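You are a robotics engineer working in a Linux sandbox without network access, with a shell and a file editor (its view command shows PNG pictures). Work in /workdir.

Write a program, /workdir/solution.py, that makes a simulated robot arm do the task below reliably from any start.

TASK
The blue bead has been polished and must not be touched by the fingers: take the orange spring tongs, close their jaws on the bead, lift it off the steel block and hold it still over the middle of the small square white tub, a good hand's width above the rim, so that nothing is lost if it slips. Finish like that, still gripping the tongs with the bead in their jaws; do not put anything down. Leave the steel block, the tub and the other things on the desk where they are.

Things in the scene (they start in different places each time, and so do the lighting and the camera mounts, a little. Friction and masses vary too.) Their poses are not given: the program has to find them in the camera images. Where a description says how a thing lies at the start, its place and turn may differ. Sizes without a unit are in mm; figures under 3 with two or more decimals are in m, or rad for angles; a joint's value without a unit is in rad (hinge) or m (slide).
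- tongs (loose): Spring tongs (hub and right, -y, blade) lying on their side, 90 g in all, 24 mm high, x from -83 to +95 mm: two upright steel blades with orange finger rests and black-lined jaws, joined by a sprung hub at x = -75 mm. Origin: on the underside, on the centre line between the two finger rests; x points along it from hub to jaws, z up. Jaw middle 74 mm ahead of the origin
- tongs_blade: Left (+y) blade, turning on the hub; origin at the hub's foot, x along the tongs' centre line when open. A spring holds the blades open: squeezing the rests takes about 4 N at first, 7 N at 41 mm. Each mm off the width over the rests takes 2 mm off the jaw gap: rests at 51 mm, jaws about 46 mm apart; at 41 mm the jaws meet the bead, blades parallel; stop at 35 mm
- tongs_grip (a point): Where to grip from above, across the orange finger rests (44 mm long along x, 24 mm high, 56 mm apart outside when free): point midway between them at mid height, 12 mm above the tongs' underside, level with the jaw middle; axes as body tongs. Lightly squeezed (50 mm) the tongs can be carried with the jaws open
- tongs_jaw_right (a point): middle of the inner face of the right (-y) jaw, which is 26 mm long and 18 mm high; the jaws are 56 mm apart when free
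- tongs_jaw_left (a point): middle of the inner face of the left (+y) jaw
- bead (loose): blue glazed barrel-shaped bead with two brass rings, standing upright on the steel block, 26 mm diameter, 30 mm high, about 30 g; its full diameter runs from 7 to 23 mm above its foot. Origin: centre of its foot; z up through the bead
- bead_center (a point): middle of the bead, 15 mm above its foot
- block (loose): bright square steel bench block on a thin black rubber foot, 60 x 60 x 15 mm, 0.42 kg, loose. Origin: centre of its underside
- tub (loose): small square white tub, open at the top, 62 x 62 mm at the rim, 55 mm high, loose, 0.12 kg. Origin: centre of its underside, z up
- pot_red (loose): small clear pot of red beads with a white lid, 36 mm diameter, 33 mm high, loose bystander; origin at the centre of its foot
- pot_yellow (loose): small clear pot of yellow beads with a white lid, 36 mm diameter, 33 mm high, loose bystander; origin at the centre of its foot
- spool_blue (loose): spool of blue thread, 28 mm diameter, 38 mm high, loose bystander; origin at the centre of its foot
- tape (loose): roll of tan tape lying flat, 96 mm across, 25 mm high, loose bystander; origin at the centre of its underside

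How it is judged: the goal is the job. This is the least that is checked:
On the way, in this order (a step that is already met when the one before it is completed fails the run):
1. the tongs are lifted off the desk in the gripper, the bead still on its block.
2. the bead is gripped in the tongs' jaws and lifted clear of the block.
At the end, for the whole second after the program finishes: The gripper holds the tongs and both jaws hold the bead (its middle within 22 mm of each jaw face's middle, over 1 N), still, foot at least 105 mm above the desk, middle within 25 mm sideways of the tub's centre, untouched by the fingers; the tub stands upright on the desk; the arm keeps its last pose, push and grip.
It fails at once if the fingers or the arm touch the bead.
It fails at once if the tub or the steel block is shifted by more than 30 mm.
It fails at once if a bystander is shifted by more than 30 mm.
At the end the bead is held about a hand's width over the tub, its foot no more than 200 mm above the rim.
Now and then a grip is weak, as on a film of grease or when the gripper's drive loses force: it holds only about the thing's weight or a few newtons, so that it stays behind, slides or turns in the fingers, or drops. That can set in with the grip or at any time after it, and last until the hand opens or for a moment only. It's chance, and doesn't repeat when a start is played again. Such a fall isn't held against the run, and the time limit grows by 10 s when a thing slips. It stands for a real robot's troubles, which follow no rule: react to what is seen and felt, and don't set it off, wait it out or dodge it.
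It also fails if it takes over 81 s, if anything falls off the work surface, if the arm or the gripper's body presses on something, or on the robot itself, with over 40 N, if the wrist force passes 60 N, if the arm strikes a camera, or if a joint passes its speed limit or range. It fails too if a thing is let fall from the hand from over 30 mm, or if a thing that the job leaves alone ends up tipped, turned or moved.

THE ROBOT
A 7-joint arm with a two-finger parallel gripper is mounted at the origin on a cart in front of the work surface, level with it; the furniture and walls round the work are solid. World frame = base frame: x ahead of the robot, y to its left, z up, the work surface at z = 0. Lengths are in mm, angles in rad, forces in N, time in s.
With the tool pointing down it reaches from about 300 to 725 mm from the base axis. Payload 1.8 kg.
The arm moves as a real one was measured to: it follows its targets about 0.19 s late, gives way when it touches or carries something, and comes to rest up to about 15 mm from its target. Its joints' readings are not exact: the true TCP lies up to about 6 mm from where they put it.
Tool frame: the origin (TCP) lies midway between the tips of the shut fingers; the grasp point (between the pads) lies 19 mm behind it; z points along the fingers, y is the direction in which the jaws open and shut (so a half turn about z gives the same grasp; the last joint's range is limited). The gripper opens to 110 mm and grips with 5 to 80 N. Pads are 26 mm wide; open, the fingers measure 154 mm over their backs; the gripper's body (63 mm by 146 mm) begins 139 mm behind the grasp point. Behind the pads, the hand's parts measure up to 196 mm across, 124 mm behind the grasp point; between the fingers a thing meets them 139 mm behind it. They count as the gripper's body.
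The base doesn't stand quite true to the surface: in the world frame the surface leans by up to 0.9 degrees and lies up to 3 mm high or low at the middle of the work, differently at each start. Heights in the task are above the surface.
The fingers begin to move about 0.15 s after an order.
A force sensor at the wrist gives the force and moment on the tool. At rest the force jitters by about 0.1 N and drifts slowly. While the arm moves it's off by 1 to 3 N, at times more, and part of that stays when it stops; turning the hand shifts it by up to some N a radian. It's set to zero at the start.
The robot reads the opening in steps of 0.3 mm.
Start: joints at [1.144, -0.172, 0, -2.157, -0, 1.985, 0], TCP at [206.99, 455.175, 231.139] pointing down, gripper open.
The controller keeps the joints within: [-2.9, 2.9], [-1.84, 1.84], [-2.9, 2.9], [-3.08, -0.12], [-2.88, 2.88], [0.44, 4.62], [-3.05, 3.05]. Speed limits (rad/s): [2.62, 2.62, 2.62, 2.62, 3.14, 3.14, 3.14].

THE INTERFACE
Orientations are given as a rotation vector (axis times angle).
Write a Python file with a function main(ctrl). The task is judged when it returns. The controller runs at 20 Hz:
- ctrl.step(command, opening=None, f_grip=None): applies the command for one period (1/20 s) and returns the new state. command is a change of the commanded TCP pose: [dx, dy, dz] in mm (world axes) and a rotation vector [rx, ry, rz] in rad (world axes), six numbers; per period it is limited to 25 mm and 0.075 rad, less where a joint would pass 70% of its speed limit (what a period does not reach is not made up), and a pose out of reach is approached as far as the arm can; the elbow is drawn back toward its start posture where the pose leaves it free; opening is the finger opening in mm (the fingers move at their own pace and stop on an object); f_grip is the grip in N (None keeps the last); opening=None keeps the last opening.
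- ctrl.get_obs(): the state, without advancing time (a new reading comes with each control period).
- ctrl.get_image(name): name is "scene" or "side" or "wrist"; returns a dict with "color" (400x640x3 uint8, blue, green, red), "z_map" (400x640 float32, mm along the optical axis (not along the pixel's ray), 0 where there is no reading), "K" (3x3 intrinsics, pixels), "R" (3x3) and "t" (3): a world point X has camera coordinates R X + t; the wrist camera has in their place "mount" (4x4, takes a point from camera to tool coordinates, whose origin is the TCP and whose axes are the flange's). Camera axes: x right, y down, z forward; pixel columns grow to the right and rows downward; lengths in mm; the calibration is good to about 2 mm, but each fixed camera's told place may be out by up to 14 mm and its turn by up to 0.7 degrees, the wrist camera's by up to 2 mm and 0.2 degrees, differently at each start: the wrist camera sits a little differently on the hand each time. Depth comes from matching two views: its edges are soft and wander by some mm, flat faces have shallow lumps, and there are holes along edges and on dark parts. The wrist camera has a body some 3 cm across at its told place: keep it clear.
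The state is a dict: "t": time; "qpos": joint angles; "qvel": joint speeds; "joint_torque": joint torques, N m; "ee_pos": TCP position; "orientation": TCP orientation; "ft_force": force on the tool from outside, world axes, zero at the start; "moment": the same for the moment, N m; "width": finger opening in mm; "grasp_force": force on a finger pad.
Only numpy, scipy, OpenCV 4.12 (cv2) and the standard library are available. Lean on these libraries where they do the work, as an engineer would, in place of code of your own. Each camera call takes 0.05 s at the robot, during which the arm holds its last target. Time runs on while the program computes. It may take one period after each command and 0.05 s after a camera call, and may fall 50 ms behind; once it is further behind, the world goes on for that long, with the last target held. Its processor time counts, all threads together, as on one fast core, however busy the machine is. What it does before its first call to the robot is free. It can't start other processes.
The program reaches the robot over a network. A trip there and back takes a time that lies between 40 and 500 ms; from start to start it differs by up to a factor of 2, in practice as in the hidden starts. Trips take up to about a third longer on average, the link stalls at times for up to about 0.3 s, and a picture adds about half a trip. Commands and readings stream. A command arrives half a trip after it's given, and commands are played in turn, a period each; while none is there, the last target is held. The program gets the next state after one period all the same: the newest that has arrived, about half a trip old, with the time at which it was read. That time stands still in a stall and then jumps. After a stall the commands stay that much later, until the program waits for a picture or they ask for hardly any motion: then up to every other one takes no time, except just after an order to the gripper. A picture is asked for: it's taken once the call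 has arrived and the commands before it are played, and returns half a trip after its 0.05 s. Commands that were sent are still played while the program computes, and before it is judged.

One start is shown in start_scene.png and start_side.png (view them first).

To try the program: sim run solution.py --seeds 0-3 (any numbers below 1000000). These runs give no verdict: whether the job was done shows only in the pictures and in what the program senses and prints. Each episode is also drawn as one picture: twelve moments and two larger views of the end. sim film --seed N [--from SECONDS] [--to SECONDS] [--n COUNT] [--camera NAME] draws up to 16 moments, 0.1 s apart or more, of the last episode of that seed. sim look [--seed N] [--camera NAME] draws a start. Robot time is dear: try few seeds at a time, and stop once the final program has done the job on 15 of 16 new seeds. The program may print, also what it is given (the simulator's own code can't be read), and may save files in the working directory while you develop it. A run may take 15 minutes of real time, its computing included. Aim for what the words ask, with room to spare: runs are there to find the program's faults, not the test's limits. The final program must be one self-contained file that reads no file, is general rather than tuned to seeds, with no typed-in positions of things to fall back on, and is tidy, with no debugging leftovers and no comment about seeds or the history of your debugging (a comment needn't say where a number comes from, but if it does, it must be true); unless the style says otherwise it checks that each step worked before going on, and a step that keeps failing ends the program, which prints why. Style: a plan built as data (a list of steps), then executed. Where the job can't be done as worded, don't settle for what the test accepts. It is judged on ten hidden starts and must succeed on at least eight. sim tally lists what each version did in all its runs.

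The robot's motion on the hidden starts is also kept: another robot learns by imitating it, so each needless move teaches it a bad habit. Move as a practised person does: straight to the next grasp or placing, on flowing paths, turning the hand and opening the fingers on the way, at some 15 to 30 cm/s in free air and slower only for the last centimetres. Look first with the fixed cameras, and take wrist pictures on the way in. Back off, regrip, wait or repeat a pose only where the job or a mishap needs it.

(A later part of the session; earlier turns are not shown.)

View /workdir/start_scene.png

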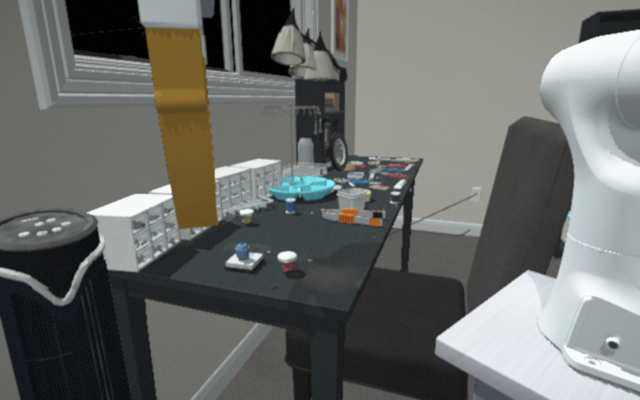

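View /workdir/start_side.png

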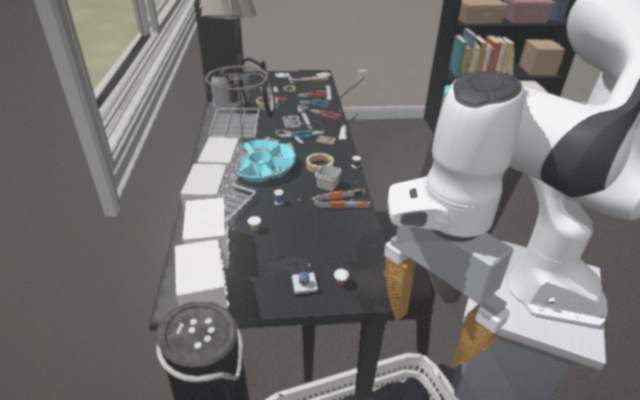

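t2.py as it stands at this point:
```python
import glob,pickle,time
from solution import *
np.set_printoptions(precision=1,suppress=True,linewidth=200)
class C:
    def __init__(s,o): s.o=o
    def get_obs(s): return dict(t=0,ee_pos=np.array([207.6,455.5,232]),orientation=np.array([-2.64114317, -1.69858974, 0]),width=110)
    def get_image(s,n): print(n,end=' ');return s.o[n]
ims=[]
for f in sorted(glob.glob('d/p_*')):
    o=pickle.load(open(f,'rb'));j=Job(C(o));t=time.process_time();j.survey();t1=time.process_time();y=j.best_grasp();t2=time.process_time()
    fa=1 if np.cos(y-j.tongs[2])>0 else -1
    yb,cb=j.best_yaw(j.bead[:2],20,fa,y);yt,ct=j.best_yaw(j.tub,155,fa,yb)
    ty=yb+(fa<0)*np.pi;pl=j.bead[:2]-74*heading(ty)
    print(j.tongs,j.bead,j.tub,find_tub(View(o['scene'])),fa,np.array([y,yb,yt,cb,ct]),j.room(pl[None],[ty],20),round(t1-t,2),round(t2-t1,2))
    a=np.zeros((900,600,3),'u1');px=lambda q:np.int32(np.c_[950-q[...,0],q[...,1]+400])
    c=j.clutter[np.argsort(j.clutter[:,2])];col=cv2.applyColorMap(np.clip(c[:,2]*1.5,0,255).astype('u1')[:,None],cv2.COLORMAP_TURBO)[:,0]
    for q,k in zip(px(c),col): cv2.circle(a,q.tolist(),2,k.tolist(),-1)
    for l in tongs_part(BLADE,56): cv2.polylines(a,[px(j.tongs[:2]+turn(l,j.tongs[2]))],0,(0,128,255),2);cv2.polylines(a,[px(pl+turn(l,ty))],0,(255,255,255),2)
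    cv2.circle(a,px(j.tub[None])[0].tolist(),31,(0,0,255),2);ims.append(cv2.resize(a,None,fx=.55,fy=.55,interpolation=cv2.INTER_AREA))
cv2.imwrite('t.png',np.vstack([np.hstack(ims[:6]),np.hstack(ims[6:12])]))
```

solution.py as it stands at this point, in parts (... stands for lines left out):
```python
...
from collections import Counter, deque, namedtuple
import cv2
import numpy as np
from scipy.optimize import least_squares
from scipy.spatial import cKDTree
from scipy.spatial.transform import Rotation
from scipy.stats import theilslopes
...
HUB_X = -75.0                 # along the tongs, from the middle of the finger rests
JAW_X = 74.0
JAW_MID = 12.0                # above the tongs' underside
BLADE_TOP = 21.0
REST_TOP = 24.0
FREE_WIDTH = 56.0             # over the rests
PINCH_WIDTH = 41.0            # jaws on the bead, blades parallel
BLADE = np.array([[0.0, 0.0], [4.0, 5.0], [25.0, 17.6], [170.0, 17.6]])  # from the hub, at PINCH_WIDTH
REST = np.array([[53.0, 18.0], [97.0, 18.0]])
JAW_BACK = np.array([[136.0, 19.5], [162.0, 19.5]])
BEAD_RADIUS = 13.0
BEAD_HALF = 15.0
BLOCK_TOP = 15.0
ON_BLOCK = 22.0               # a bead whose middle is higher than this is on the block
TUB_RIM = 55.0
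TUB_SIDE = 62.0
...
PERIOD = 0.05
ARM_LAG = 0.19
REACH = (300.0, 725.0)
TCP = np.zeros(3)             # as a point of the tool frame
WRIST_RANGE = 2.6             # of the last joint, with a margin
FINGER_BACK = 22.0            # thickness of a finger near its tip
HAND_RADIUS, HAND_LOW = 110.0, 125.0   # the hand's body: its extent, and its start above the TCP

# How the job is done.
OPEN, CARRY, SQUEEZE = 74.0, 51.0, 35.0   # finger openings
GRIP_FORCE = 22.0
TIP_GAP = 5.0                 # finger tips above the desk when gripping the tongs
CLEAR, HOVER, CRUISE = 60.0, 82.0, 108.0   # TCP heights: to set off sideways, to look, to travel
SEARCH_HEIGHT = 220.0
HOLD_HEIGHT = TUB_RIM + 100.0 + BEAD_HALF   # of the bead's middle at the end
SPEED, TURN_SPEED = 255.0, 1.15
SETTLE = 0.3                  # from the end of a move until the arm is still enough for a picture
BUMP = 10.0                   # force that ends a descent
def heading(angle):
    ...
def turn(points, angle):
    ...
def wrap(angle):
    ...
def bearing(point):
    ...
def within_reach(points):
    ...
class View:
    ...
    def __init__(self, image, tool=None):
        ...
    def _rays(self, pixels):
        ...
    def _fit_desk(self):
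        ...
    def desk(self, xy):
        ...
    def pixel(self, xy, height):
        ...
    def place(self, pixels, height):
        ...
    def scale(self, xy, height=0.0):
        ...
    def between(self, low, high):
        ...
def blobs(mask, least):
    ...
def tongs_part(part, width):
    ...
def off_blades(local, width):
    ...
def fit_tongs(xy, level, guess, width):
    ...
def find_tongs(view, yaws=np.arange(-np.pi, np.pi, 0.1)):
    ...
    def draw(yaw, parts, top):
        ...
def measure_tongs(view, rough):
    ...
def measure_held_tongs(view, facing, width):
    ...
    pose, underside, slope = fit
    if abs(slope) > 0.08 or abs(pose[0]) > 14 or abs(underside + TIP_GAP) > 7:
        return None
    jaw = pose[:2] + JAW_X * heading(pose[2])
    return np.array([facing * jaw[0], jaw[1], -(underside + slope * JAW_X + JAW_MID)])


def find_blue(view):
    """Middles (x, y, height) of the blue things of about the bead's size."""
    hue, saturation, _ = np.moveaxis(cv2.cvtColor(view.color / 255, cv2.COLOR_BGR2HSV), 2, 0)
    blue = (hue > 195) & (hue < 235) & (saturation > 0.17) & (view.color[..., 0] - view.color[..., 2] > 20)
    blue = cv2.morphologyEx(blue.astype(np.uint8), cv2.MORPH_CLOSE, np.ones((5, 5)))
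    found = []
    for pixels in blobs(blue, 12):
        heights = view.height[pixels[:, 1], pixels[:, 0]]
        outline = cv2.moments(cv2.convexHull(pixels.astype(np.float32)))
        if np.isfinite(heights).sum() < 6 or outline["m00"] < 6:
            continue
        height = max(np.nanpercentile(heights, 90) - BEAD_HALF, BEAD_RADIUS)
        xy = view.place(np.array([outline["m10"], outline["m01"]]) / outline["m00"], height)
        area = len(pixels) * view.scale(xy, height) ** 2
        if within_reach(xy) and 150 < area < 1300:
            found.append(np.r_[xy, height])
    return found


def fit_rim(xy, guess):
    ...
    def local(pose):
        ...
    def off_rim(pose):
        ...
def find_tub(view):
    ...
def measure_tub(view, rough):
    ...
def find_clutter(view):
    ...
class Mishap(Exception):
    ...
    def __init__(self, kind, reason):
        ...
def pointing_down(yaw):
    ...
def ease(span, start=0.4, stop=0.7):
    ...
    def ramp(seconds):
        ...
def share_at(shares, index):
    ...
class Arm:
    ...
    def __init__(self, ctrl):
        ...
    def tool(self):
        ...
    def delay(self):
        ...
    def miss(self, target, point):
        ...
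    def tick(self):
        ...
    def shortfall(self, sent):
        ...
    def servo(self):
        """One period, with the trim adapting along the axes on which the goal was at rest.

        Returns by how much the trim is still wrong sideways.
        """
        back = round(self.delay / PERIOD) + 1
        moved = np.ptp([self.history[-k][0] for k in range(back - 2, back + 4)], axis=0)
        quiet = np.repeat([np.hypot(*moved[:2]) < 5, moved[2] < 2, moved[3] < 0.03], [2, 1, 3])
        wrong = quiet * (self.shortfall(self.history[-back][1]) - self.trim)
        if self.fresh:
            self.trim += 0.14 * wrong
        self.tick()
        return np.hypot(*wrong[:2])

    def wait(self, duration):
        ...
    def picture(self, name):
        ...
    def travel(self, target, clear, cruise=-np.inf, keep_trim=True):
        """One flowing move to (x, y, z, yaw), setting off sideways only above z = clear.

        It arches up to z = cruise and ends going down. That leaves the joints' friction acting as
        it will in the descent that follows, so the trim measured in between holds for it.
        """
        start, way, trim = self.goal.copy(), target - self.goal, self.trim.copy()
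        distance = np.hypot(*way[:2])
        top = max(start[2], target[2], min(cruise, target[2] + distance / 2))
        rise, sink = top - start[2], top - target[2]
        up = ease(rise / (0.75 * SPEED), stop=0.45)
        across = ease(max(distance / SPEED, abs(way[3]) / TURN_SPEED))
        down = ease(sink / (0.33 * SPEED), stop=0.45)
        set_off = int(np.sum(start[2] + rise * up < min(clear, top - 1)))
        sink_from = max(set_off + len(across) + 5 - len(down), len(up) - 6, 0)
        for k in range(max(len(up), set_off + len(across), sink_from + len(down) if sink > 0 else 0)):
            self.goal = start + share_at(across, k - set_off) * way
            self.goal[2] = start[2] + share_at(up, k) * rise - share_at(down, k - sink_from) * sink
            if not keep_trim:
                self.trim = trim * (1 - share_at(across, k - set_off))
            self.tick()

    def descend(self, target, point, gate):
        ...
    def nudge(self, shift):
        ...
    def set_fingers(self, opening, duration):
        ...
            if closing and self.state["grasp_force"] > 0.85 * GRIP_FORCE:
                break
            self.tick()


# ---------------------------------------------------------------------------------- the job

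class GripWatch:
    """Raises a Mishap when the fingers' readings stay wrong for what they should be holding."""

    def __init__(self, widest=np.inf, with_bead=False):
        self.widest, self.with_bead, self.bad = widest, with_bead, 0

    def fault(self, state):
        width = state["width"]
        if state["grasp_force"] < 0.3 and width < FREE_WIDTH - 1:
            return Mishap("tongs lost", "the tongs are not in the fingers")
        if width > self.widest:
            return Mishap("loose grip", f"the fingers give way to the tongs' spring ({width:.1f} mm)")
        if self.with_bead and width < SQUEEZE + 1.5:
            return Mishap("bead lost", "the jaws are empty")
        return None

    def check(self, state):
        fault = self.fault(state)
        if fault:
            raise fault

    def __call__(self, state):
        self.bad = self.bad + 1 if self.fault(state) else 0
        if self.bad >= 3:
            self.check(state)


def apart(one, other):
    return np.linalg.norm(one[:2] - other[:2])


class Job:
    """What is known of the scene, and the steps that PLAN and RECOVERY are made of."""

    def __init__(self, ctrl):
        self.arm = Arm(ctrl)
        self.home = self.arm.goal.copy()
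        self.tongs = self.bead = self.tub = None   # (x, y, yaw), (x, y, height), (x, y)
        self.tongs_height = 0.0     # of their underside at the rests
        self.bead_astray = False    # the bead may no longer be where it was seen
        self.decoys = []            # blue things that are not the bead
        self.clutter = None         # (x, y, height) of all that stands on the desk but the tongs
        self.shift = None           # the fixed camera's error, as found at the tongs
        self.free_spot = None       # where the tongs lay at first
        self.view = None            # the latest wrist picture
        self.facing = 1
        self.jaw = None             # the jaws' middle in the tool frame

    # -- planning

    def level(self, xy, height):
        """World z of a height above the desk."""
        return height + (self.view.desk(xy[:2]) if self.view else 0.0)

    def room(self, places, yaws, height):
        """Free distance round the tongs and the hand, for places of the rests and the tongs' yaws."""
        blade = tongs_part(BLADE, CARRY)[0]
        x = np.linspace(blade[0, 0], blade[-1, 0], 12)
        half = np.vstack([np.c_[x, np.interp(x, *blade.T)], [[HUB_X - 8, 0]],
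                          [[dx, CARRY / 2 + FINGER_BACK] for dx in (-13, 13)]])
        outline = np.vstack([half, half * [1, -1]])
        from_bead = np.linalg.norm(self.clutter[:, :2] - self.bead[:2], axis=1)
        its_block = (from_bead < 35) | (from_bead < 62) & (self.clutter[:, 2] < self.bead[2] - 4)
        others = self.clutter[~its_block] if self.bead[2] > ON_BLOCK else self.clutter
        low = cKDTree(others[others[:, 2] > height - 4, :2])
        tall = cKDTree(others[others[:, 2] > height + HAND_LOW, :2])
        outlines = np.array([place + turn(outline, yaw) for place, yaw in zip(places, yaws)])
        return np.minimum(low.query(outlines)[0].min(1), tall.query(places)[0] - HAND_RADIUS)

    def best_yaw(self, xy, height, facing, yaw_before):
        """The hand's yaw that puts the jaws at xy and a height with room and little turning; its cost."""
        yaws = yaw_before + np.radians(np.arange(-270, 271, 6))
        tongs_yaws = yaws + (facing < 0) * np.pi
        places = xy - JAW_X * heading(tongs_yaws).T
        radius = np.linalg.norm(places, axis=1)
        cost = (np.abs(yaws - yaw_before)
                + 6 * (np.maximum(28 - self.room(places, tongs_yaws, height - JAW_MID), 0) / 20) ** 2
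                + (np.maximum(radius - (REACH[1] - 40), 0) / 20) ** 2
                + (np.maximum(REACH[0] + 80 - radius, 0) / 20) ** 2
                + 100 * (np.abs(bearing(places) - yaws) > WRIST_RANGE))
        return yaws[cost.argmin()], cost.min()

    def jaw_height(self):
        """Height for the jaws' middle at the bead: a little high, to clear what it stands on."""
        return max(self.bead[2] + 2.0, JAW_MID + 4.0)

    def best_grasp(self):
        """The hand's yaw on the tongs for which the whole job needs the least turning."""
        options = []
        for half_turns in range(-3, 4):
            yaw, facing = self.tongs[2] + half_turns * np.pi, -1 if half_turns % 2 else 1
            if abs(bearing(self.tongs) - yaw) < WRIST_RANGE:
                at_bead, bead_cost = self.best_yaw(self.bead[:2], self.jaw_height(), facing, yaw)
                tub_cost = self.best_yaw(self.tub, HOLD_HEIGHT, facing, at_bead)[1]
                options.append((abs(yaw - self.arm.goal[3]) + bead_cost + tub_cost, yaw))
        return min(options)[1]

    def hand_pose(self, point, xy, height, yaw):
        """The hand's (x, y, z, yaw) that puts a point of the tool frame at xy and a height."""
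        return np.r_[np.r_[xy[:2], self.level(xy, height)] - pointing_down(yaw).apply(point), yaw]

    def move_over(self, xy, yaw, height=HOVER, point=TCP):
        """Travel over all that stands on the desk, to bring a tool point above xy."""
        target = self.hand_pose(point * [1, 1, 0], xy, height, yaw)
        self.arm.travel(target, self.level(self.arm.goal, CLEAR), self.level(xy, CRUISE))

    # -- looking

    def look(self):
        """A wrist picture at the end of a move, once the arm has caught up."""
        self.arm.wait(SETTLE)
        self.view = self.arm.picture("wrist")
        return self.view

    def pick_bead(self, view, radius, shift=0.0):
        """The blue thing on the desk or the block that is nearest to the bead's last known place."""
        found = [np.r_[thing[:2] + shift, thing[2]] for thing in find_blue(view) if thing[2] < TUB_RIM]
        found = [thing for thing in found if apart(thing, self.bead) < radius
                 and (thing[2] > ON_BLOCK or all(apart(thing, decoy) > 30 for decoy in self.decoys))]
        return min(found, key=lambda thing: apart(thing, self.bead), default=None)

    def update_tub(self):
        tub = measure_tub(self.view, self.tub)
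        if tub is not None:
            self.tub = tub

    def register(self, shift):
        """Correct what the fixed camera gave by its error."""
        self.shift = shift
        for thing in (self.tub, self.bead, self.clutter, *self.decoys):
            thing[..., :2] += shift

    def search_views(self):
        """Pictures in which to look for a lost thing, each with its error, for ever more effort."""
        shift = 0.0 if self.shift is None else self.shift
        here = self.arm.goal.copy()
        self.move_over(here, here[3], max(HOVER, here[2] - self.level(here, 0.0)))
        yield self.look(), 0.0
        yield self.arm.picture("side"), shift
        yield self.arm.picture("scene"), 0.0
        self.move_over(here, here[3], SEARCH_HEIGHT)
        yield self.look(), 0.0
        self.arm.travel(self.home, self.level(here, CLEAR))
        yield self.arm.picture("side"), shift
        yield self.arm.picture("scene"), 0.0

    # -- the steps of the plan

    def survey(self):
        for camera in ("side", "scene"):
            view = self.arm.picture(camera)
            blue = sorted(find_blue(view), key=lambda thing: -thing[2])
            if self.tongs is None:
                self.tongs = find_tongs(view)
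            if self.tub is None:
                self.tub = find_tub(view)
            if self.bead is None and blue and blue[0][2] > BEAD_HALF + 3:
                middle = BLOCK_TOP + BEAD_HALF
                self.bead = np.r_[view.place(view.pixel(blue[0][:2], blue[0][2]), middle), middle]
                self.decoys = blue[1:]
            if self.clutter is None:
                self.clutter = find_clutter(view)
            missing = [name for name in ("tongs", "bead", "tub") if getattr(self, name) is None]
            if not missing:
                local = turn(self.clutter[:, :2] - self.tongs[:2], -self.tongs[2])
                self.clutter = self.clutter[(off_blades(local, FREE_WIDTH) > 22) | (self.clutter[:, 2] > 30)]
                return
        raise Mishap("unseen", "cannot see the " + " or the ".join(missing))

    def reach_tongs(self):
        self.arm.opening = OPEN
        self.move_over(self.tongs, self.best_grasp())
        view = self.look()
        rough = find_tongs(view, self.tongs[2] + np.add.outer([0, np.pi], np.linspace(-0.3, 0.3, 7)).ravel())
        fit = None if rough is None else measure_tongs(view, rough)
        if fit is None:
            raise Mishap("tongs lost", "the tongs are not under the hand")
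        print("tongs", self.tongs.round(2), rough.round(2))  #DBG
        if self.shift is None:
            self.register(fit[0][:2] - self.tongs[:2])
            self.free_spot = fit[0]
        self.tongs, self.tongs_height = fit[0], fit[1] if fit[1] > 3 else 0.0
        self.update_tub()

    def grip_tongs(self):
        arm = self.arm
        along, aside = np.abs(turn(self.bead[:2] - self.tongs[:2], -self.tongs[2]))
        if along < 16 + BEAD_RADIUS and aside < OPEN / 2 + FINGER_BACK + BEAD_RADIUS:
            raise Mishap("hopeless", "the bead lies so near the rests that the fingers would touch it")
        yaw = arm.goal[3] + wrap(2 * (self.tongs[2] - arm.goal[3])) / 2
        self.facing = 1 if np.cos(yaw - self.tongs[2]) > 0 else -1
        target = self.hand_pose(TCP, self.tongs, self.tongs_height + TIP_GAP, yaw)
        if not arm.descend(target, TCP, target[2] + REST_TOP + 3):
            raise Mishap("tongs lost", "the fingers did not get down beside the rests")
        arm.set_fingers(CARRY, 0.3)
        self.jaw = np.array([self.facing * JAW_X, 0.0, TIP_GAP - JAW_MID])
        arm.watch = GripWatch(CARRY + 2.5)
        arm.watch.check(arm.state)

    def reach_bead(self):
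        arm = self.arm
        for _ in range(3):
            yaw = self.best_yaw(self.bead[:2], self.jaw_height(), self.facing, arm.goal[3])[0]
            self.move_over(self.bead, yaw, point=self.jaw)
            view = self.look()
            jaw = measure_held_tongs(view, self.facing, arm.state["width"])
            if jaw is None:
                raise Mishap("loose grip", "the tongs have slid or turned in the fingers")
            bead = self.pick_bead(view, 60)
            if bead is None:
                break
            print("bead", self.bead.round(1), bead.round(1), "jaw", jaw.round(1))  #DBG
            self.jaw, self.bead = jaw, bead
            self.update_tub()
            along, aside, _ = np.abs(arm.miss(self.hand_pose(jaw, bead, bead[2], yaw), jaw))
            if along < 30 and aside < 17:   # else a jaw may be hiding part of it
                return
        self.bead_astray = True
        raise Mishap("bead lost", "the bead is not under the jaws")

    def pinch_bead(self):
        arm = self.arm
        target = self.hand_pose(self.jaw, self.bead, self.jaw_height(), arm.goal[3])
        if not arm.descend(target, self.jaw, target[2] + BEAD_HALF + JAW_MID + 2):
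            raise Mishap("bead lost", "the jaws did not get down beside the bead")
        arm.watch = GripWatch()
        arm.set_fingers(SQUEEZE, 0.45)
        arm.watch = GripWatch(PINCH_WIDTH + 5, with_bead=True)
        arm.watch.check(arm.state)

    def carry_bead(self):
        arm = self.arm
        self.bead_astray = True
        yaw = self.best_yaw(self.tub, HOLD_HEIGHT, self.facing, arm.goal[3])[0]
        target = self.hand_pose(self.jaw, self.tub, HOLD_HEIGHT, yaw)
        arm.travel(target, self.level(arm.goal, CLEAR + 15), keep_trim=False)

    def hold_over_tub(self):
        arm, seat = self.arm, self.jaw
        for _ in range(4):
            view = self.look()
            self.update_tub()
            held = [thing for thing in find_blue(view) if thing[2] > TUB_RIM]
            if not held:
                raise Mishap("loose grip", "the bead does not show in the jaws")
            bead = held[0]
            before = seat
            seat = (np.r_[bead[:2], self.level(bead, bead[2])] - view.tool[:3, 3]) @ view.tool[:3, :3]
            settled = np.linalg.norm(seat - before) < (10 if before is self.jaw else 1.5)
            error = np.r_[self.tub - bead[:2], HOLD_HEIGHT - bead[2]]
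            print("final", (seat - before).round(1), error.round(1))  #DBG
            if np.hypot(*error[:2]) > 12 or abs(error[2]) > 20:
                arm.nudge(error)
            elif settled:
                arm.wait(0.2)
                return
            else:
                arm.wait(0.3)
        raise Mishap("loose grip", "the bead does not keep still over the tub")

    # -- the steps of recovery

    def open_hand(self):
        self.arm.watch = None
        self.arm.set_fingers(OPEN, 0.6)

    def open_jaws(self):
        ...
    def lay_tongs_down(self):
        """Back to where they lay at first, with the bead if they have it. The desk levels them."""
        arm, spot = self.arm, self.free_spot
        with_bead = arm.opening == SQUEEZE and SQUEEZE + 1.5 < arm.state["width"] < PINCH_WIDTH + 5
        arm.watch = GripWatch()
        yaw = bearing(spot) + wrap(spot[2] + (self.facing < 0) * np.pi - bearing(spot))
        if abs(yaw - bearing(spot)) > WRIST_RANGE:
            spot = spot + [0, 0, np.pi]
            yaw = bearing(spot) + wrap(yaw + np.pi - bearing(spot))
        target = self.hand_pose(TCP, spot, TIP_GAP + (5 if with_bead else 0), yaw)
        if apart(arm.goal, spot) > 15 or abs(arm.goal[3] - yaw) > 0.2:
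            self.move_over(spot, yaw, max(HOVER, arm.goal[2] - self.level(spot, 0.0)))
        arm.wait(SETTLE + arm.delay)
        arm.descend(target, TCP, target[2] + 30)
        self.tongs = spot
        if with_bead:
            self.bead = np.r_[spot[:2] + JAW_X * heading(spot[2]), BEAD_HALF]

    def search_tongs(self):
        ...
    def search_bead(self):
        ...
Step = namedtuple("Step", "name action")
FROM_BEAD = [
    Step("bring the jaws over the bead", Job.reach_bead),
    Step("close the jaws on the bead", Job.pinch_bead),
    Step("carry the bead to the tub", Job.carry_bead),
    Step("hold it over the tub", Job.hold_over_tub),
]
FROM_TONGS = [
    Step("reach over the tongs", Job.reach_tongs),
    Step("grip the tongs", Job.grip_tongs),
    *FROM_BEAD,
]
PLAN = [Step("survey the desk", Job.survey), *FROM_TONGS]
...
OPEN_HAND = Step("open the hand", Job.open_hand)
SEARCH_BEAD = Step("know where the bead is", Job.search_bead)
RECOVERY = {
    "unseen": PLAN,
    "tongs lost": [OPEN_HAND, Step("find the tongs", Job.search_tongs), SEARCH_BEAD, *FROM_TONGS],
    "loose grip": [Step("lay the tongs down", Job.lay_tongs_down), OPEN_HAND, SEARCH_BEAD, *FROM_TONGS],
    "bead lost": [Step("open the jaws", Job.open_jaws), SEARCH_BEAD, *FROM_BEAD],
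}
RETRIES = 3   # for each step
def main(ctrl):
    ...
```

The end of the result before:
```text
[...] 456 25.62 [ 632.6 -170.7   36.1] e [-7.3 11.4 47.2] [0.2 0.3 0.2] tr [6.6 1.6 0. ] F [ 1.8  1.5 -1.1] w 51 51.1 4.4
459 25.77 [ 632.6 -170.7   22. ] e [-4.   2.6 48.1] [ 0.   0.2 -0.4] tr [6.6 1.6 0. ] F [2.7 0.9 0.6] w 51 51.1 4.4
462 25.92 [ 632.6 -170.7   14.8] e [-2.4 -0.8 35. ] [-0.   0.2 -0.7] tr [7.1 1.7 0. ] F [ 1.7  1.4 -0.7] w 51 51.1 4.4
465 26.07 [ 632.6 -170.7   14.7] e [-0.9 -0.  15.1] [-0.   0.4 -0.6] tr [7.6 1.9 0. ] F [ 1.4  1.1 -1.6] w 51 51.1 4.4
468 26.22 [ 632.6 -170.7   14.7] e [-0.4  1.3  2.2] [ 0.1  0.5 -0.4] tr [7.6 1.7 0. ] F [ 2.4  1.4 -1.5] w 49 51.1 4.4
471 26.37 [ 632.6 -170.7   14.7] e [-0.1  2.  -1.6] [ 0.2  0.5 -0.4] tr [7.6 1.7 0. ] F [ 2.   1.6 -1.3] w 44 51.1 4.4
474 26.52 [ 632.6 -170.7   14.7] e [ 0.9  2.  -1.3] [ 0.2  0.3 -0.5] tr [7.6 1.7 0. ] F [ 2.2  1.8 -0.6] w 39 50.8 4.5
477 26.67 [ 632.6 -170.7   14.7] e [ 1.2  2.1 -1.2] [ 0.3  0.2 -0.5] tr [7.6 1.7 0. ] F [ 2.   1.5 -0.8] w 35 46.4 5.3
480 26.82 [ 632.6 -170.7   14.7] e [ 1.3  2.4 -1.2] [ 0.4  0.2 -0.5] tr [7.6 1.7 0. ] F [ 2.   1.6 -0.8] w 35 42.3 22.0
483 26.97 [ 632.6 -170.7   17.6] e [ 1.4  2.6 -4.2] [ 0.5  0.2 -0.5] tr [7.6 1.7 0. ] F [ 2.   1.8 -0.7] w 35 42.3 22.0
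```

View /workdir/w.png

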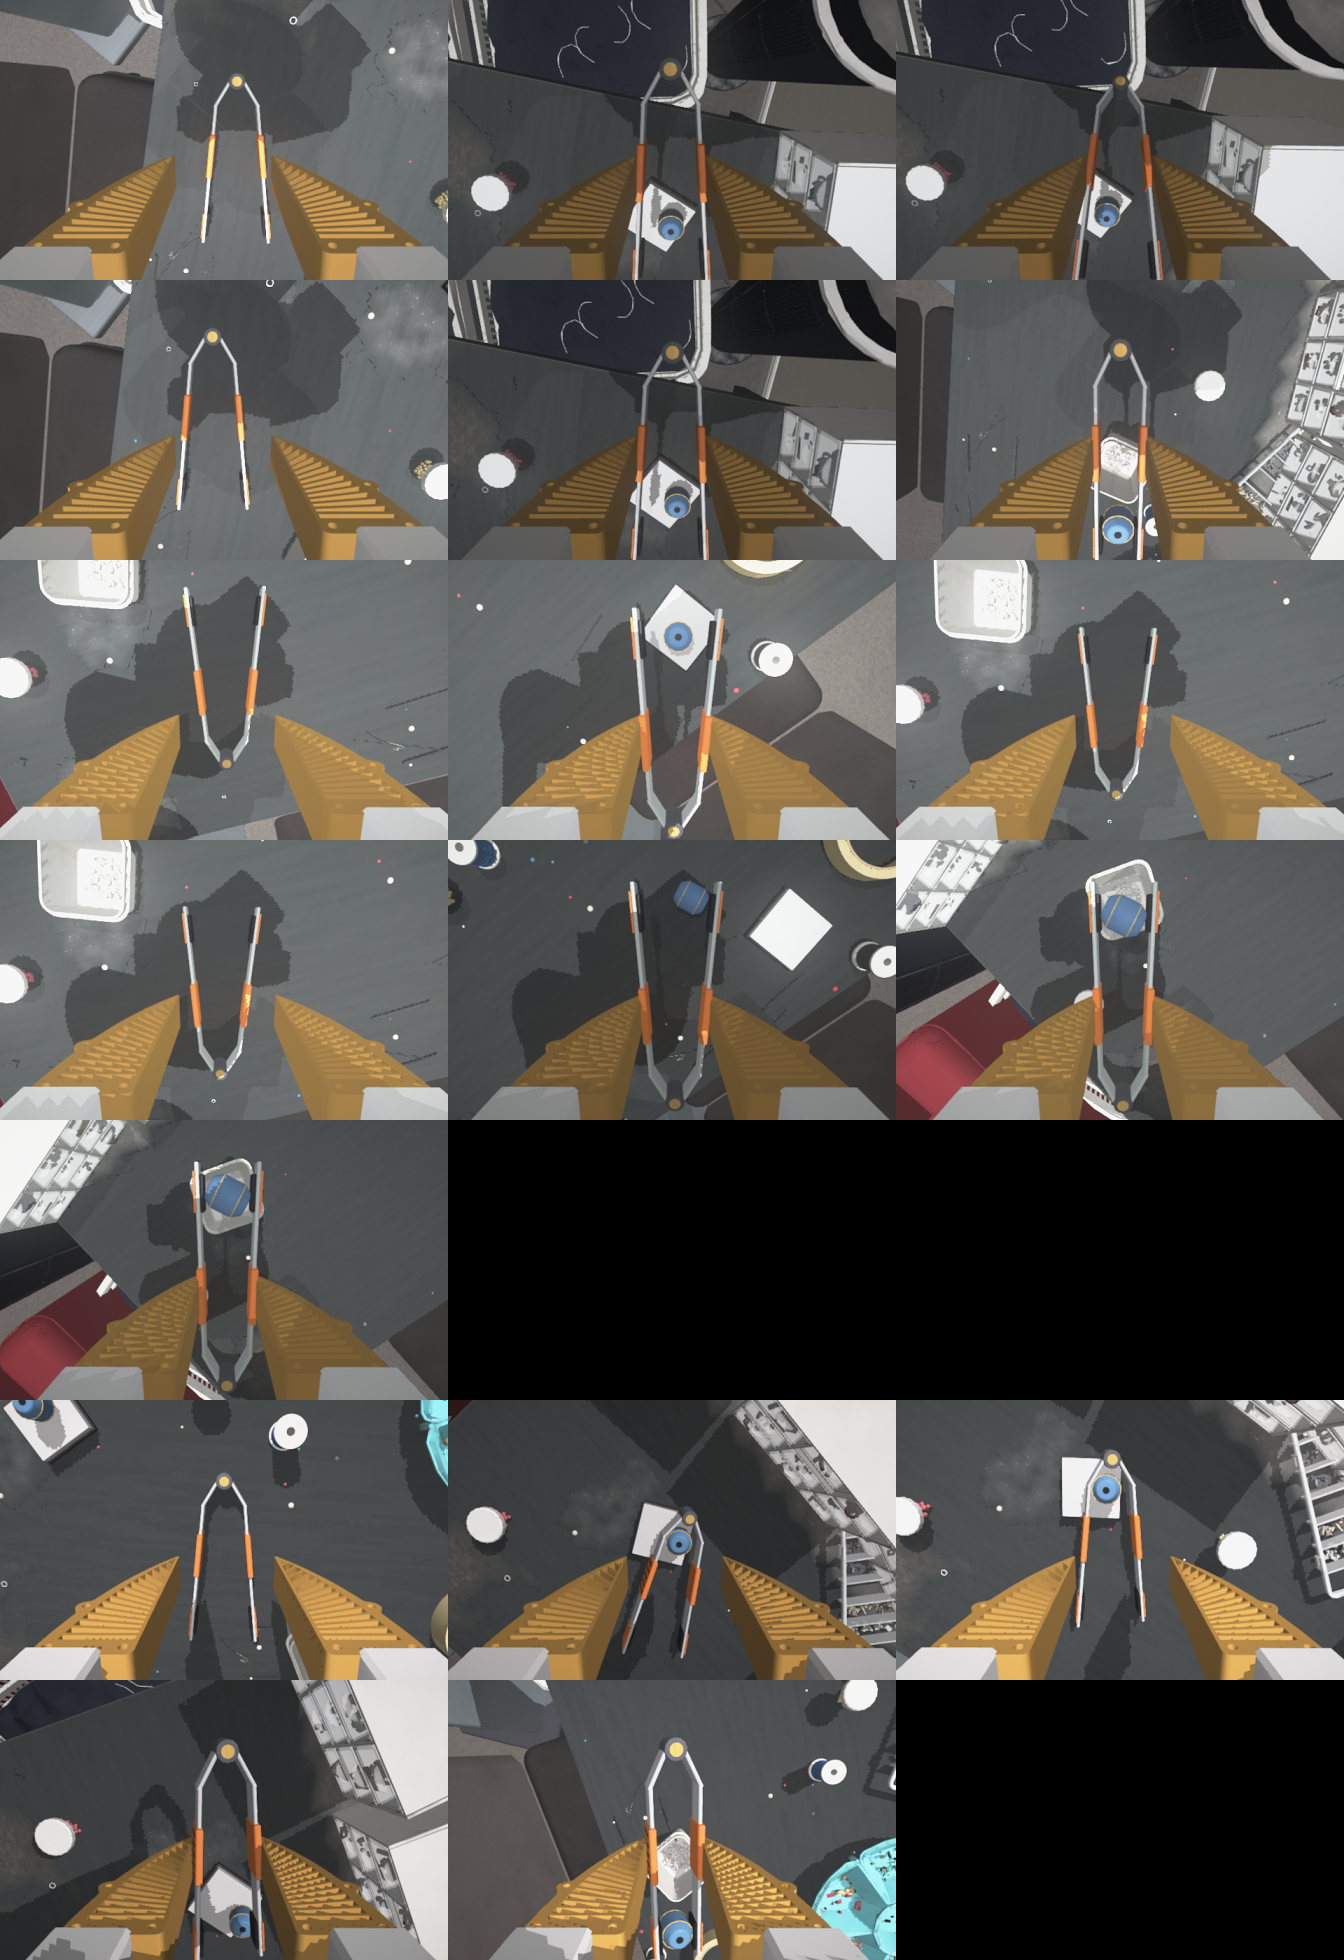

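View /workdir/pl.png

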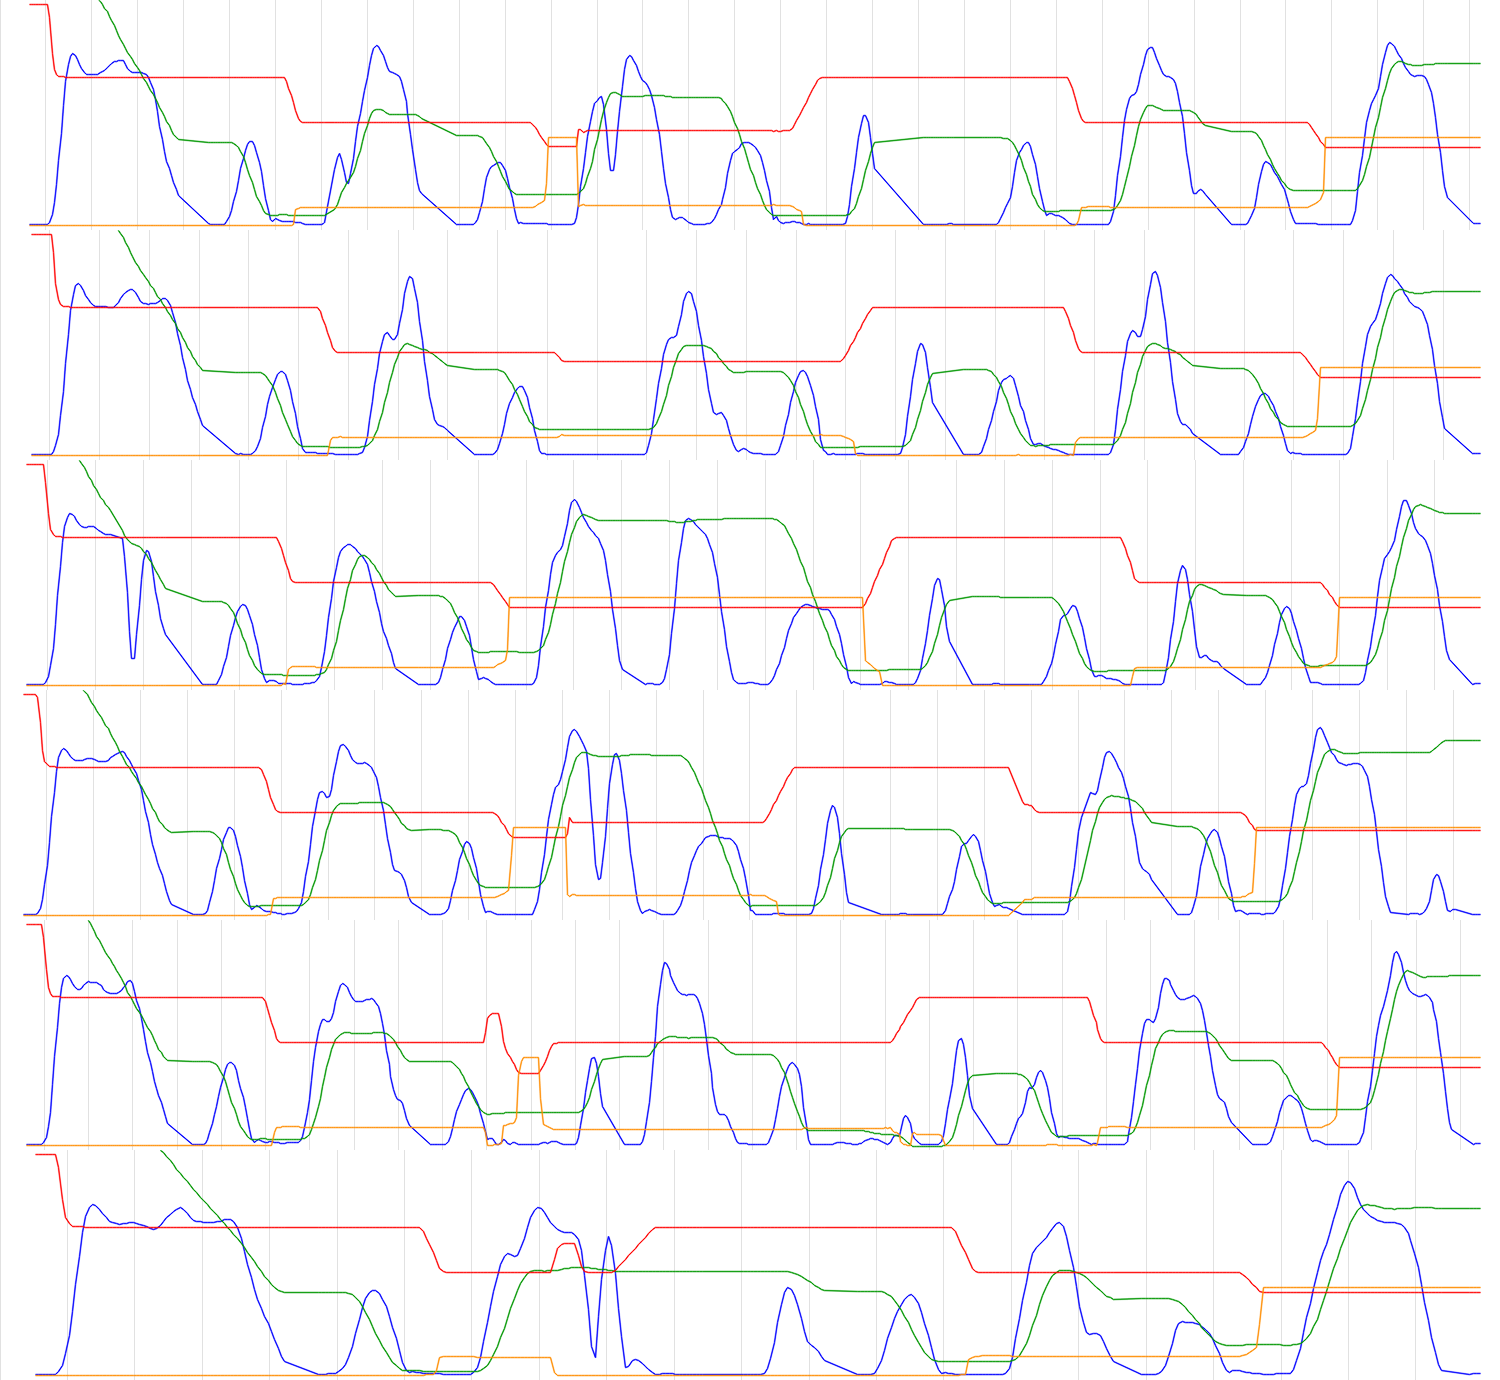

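```bash
cd /workdir; python3 - <<'E'
s=open('solution.py').read()
def rep(a,b):
    global s
    assert s.count(a)==1,(s.count(a),a)
    s=s.replace(a,b)
rep("min(cruise, target[2] + distance / 2))","min(cruise, target[2] + 15 + distance / 4))")
rep("""        self.arm.travel(target, self.level(self.arm.goal, CLEAR), self.level(xy, CRUISE))
""","""        if np.any(np.abs(target - self.arm.goal) > [8, 8, 8, 0.1]):
            self.arm.travel(target, self.level(self.arm.goal, CLEAR), self.level(xy, CRUISE))
""")
rep("""        if self.fresh:
            self.trim += 0.14 * wrong
""","""        if wrong[2] < -6:   # held up by something, which must not be pressed
            wrong[2] = 0.0
        if self.fresh:
            self.trim += 0.14 * wrong
""")
a=s.index('class GripWatch'); b=s.index('def apart')
s=s[:a]+'''class GripWatch:
    """Raises a Mishap when the fingers' readings stay wrong for what they should be holding."""

    def __init__(self, widest=np.inf, with_bead=False):
        self.widest, self.with_bead, self.bad = widest, with_bead, 0

    def fault(self, state):
        width, force = state["width"], state["grasp_force"]
        if force < 0.3 and width < FREE_WIDTH - 1:
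            return Mishap("tongs lost", "the tongs are not in the fingers")
        if self.with_bead and width < BEAD_WIDTHS[0]:
            return Mishap("bead lost", "the jaws are empty")
        if width > self.widest or self.with_bead and force < 0.5 * GRIP_FORCE:
            return Mishap("loose grip", f"the fingers give way ({width:.1f} mm, {force:.1f} N)")
        return None

    def check(self, state):
        fault = self.fault(state)
        if fault:
            raise fault

    def __call__(self, state):
        self.bad = self.bad + 1 if self.fault(state) else 0
        if self.bad >= 4:
            self.check(state)


'''+s[b:]
rep("GripWatch(PINCH_WIDTH + 5, with_bead=True)","GripWatch(BEAD_WIDTHS[1], with_bead=True)")
rep('arm.opening == SQUEEZE and SQUEEZE + 1.5 < arm.state["width"] < PINCH_WIDTH + 5','arm.opening == SQUEEZE and BEAD_WIDTHS[0] < arm.state["width"] < PINCH_WIDTH + 2')
rep("GRIP_FORCE = 22.0\n","BEAD_WIDTHS = (36.5, 46.0)    # finger readings with the bead in the jaws, upright or lying\nGRIP_FORCE = 22.0\nGRIP_X = -3.0                 # along the tongs: a little toward the hub, where they balance better\n")
rep("""        along, aside = np.abs(turn(self.bead[:2] - self.tongs[:2], -self.tongs[2]))
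        if along < 16 + BEAD_RADIUS and aside < OPEN / 2 + FINGER_BACK + BEAD_RADIUS:
""","""        grip = self.tongs[:2] + GRIP_X * heading(self.tongs[2])
        seen = self.pick_bead(self.view, 100)
        along, aside = np.abs(turn((self.bead if seen is None else seen)[:2] - grip, -self.tongs[2]))
        if along < 16 + BEAD_RADIUS and FREE_WIDTH / 2 < aside < OPEN / 2 + FINGER_BACK + BEAD_RADIUS:
""")
rep("self.hand_pose(TCP, self.tongs, self.tongs_height","self.hand_pose(TCP, grip, self.tongs_height")
rep("""            self.jaw, self.bead = jaw, bead
""","""            as_planned = (bead[2] > ON_BLOCK) == (self.bead[2] > ON_BLOCK)
            self.jaw, self.bead = jaw, bead
""")
rep("if along < 30 and aside < 17:   # else a jaw may be hiding part of it","if as_planned and along < 30 and aside < 17:   # further off, a jaw may hide part of it")
rep('''def find_blue(view):
    """Middles (x, y, height) of the blue things of about the bead's size."""''','''def find_blue(view, above=-np.inf):
    """Middles (x, y, height) of the blue things of about the bead's size, above a height."""''')
rep("    blue = cv2.morphologyEx(","    blue &= ~(view.height < above)\n    blue = cv2.morphologyEx(")
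a=s.index('    def hold_over_tub'); b=s.index('    # -- the steps of recovery')
s=s[:a]+'''    def bead_seat(self, view):
        """The held bead's middle in the tool frame; the jaws' middle stands in if it is not made out."""
        seats = [(np.r_[thing[:2], self.level(thing, thing[2])] - view.tool[:3, 3]) @ view.tool[:3, :3]
                 for thing in find_blue(view, above=TUB_RIM)]
        seats = [seat for seat in seats if abs(seat[1]) < 15 and np.linalg.norm(seat) < JAW_X + 35]
        seat = seats[0] if seats else measure_held_tongs(view, self.facing, PINCH_WIDTH)
        if seat is None:
            raise Mishap("loose grip", "the bead does not show in the jaws")
        return seat

    def hold_over_tub(self):
        arm = self.arm
        seat, tolerance = self.jaw, 9.0   # if it has sagged, it must at least have stopped
        for _ in range(4):
            view = self.look()
            self.update_tub()
            before, seat = seat, self.bead_seat(view)
            settled, tolerance = np.linalg.norm(seat - before) < tolerance, 1.5
            bead = view.tool[:3, :3] @ seat + view.tool[:3, 3]
            error = np.r_[self.tub, self.level(self.tub, HOLD_HEIGHT)] - bead
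            print("final", (seat - before).round(1), error.round(1))  #DBG
            if np.hypot(*error[:2]) > 12 or abs(error[2]) > 20:
                arm.nudge(error)
                continue
            arm.wait(0.2)
            if settled:
                arm.watch.check(arm.state)
                print(f"The bead is {np.hypot(*error[:2]):.0f} mm off the tub's middle, its foot "
                      f"{HOLD_HEIGHT - error[2] - BEAD_HALF - TUB_RIM:.0f} mm above the rim.")
                return
        raise Mishap("loose grip", "the bead does not keep still over the tub")

'''+s[b:]
# stay over the desk
rep("""        self.shift = None    ""","""        self.ground = None          # (x, y) of points all over the desk
        self.shift = None    """)
rep("""                self.clutter = find_clutter(view)
""","""                self.clutter = find_clutter(view)
                self.ground = view.points[view.between(-10, TUB_RIM)][::3, :2]
""")
rep("self.clutter, *self.decoys","self.clutter, self.ground, *self.decoys")
rep("""        cost = (np.abs(yaws - yaw_before)
""","""        overhang = cKDTree(self.ground).query(xy - (JAW_X + 25) * heading(tongs_yaws).T)[0]
        cost = (np.abs(yaws - yaw_before)
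                + np.clip((overhang - 12) / 20, 0, 1.5)   # if the tongs slip, let them land on the desk
""")
rep('''                self.clutter = self.clutter[(off_blades(local, FREE_WIDTH) > 22) | (self.clutter[:, 2] > 30)]
''','''                tongs = (off_blades(local, FREE_WIDTH) < 22) & (self.clutter[:, 2] < 30)
                self.clutter = self.clutter[~tongs]
''')
open('solution.py','w').write(s)
E
cp solution.py sol_dbg.py; python3 t2.py 2>&1 | tail -13;  cat solution.py wrap.txt > dev.py; sim run dev.py --seeds 100-107 | grep -v ": done"
```

```text
side [612.7  46.7   3. ] [ 647.6 -278.3   30. ] [610.5 156.2] [615.9 168. ] -1 [-0.2  1.5  1.5  1.7  0. ] [36.8] 0.21 0.01
side [537.9 -76.7  -0.5] [709.5 -52.5  30. ] [652.9 156.3] [650.9 141.2] 1 [-0.5 -0.5 -0.5  0.   0. ] [53.6] 0.2 0.01
side [625.8  -7.2  -1. ] [ 546.5 -102.6   30. ] [683.9 125.7] [695.5 133.6] -1 [2.1 2.1 2.1 0.  0. ] [130.1] 0.2 0.03
side [614.8  74.9   0.8] [ 627.1 -148.5   30. ] [549.8 184.4] [538.8 188.5] 1 [0.8 0.8 0.8 0.  0. ] [90.8] 0.21 0.03
side [553.  -22.9   1.7] [ 611.8 -218.3   30. ] [680.7  58.1] [669.3  41. ] 1 [1.7 0.1 0.1 1.6 0. ] [50.1] 0.2 0.03
side [504.3 -67.3  -0.6] [ 661.6 -138.4   30. ] [484.6 216. ] [489.1 212.7] 1 [-0.6 -0.6 -0.6  0.   0. ] [35.6] 0.2 0.01
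side [646.1  38.3  -1.1] [ 640.6 -188.6   30. ] [531.6  98. ] [523.9  89.8] -1 [2. 2. 2. 0. 0.] [56.9] 0.2 0.03
side [502.5  97.4  -0.7] [698.8  81.3  30. ] [ 657.8 -177.9] [ 647.5 -190.5] -1 [2.4 2.4 2.3 0.  0.1] [35.5] 0.2 0.02
side [545.3  50.8   0.3] [ 646.3 -271.4   30. ] [626.9 186.9] [620.1 188.5] 1 [ 0.3 -0.2 -0.2  0.4  0. ] [32.2] 0.19 0.02
side [501.6  -5.2  -0.8] [612.6 271.   30. ] [689.1 -41.5] [681.2 -53.1] -1 [2.3 2.3 2.3 0.  0. ] [47.4] 0.19 0.03
side [646.8 -52.7  -2.5] [676.2 159.9  30. ] [ 630.4 -189.2] [ 609.9 -189.4] -1 [0.6 2.  2.  1.4 0. ] [64.5] 0.19 0.02
side [586.1  12.2   1.9] [538.8 197.   30. ] [ 655.5 -259.4] [ 627.7 -260.8] 1 [1.9 1.9 0.9 0.  1.3] [40.] 0.19 0.02
seed 100: ran (16.95 s, 0.38 s of it while the program computed)
  peaks (forces smoothed over 0.04 s; joint_speed as a share of its limit): {'wrist_N': 2.48, 'joint_speed': 0.24}
  printed:
    fit [ 601.07 -121.03   -1.9 ] -0.3 0.009 11 1051 0.88
    tongs [ 601.83 -121.04   -1.94] [ 599.17 -122.49   -1.84]
    fit [0.64 1.23 0.02] -5.4 0.025 10 302 0.78
    bead [554.8 122.   30. ] [554.5 128.1  30.6] jaw [-74.6   2.8  -8.5]
    tub [ 659.3 -282.7] 0.625 [-0.3 -6.1]
    final [-5.7  0.8  3.6] [0.4 0.9 2. ]
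    The bead is 1 mm off the tub's middle, its foot 98 mm above the rim.
    d/r_560001_18854.pkl
seed 101: ran (16.16 s, 0.33 s of it while the program computed)
  peaks (forces smoothed over 0.04 s; joint_speed as a share of its limit): {'wrist_N': 2.52, 'joint_speed': 0.22}
  printed:
    fit [ 6.1644e+02 -6.4050e+01 -1.6000e-01] -0.1 0.011 11 1179 0.85
    tongs [ 6.2241e+02 -7.3580e+01 -1.4000e-01] [ 6.1575e+02 -6.2800e+01 -1.4000e-01]
    fit [-0.77  1.75  0.  ] -4.2 0.047 11 467 0.74
    bead [ 638.9 -224.2   30. ] [ 637.  -216.1   31.1] jaw [ 73.2   1.9 -11.3]
    tub [619.1 287.4] 0.875 [ 7.5 -5.8]
    final [ 1.8  0.1 -0.3] [ 5.4 -4.9  7.9]
    The bead is 7 mm off the tub's middle, its foot 92 mm above the rim.
    d/r_536473_18854.pkl
seed 102: ran (17.56 s, 0.36 s of it while the program computed)
  peaks (forces smoothed over 0.04 s; joint_speed as a share of its limit): {'wrist_N': 2.43, 'joint_speed': 0.3}
  printed:
    fit [540.22  77.2    3.1 ] -0.3 0.01 11 917 0.86
    tongs [533.22  65.1    3.06] [538.36  77.03   3.06]
    fit [4.37 1.31 0.02] -6.9 -0.005 10 279 0.79
    bead [ 694.5 -165.3   30. ] [ 685.5 -158.3   30.9] jaw [-78.3   3.1  -4.7]
    tub [710.9 106.3] 0.5625 [-3.5 -1.7]
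    final [ 2.5 -0.3  3.1] [ 4.  -0.8  5.5]
    The bead is 4 mm off the tub's middle, its foot 95 mm above the rim.
    d/r_562912_18853.pkl
seed 103: ran (16.46 s, 0.38 s of it while the program computed)
  peaks (forces smoothed over 0.04 s; joint_speed as a share of its limit): {'wrist_N': 2.4, 'joint_speed': 0.3}
  printed:
    fit [548.38 -61.63  -1.34] -0.4 0.01 11 909 0.86
    tongs [535.04 -48.57  -1.34] [550.39 -63.9   -1.34]
    tub [692.9 -89.4] 0.375 [3.6 2.7]
    fit [0.29 2.23 0.02] -7.1 0.036 11 307 0.8
    bead [639.5 160.3  30. ] [639.3 164.   30.5] jaw [-74.3   3.5  -7.6]
    tub [691.9 -94.7] 0.625 [ 2.6 -2.5]
    final [ 3.6 -0.1  4.1] [ 4.4 -2.8  2.9]
    The bead is 5 mm off the tub's middle, its foot 97 mm above the rim.
    d/r_546385_18853.pkl
seed 104: ran (17.29 s, 0.34 s of it while the program computed)
  peaks (forces smoothed over 0.04 s; joint_speed as a share of its limit): {'wrist_N': 2.45, 'joint_speed': 0.25}
  printed:
    fit [630.43 -38.36  -1.57] -0.1 0.008 11 875 0.83
    tongs [610.5  -39.57  -1.54] [630.23 -38.71  -1.54]
    fit [2.22 0.89 0.02] -7.1 0.027 10 312 0.81
    bead [677.5 170.1  30. ] [676.1 167.3  30.8] jaw [-76.2   2.3  -7. ]
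    tub [ 611.8 -224.5] 0.6875 [ 0.1 -8.1]
    final [2.7 0.  3.6] [ 2.4 -7.6  4.4]
    The bead is 8 mm off the tub's middle, its foot 96 mm above the rim.
    d/r_558528_18873.pkl
seed 105: ran (16.94 s, 0.33 s of it while the program computed)
  peaks (forces smoothed over 0.04 s; joint_speed as a share of its limit): {'wrist_N': 2.31, 'joint_speed': 0.18}
  printed:
    fit [5.7951e+02 3.5160e+01 1.1000e-01] -0.1 0.01 11 1289 0.87
    tongs [5.6935e+02 2.6420e+01 6.0000e-02] [5.7861e+02 3.4940e+01 6.0000e-02]
    tub [633.6 160.4] 1.0 [-1.5  0.3]
    fit [0.57 2.9  0.01] -5.2 0.021 11 467 0.76
    bead [ 661.1 -170.2   30. ] [ 660.2 -168.8   31.4] jaw [74.6  3.6 -8.3]
    tub [637.3 157.6] 0.875 [ 3.7 -2.8]
    final [-4.6  0.2  1.9] [ 9.1 -3.2  8.3]
    The bead is 10 mm off the tub's middle, its foot 92 mm above the rim.
    d/r_548798_18873.pkl
seed 106: ran (16.85 s, 0.32 s of it while the program computed)
  peaks (forces smoothed over 0.04 s; joint_speed as a share of its limit): {'wrist_N': 2.99, 'joint_speed': 0.3}
  printed:
    fit [501.    47.94  -1.28] -0.4 0.013 11 1050 0.87
    tongs [499.13  42.96  -1.34] [500.42  46.32  -1.24]
    fit [-0.82  1.3   0.01] -5.7 0.018 11 316 0.79
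    bead [666.9 181.9  30. ] [667.8 182.5  30.9] jaw [-73.2   2.2  -7.6]
    tub [ 534.8 -123.9] 0.75 [ 4.7 -8.8]
    final [-0.5  0.2  3.2] [  4.8 -11.4   5.6]
    tub [ 534.8 -125.5] 0.5625 [-0.1 -1.6]
    final [ 0.1  0.  -0.1] [ 1.3 -1.9  1.2]
    The bead is 2 mm off the tub's middle, its foot 99 mm above the rim.
    d/r_557905_18875.pkl
seed 107: ran (17.14 s, 0.34 s of it while the program computed)
  peaks (forces smoothed over 0.04 s; joint_speed as a share of its limit): {'wrist_N': 2.48, 'joint_speed': 0.22}
  printed:
    fit [660.95 -16.63  -1.84] -0.3 0.013 11 957 0.89
    tongs [660.34 -12.27  -1.84] [659.52 -19.09  -1.84]
    tub [537.8 174.7] 0.3125 [-1.7 -8.5]
    fit [1.2  1.81 0.  ] -4.2 0.023 10 308 0.81
    bead [ 604.2 -232.5   30. ] [ 598.4 -234.5   30.7] jaw [-75.2   1.8  -9.5]
    tub [542.1 179.7] 0.6875 [ 2.6 -3.5]
    final [ 0.6 -0.4  0.5] [ 2.7 -4.2  8.6]
    The bead is 5 mm off the tub's middle, its foot 91 mm above the rim.
    d/r_576457_18875.pkl
seed 100 drawn, picture: /workdir/pics/film_33_100.png
seed 101 drawn, picture: /workdir/pics/film_33_101.png
seed 102 drawn, picture: /workdir/pics/film_33_102.png
seed 103 drawn, picture: /workdir/pics/film_33_103.png
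seed 104 drawn, picture: /workdir/pics/film_33_104.png
seed 105 drawn, picture: /workdir/pics/film_33_105.png
seed 106 drawn, picture: /workdir/pics/film_33_106.png
seed 107 drawn, picture: /workdir/pics/film_33_107.png
8 run
```

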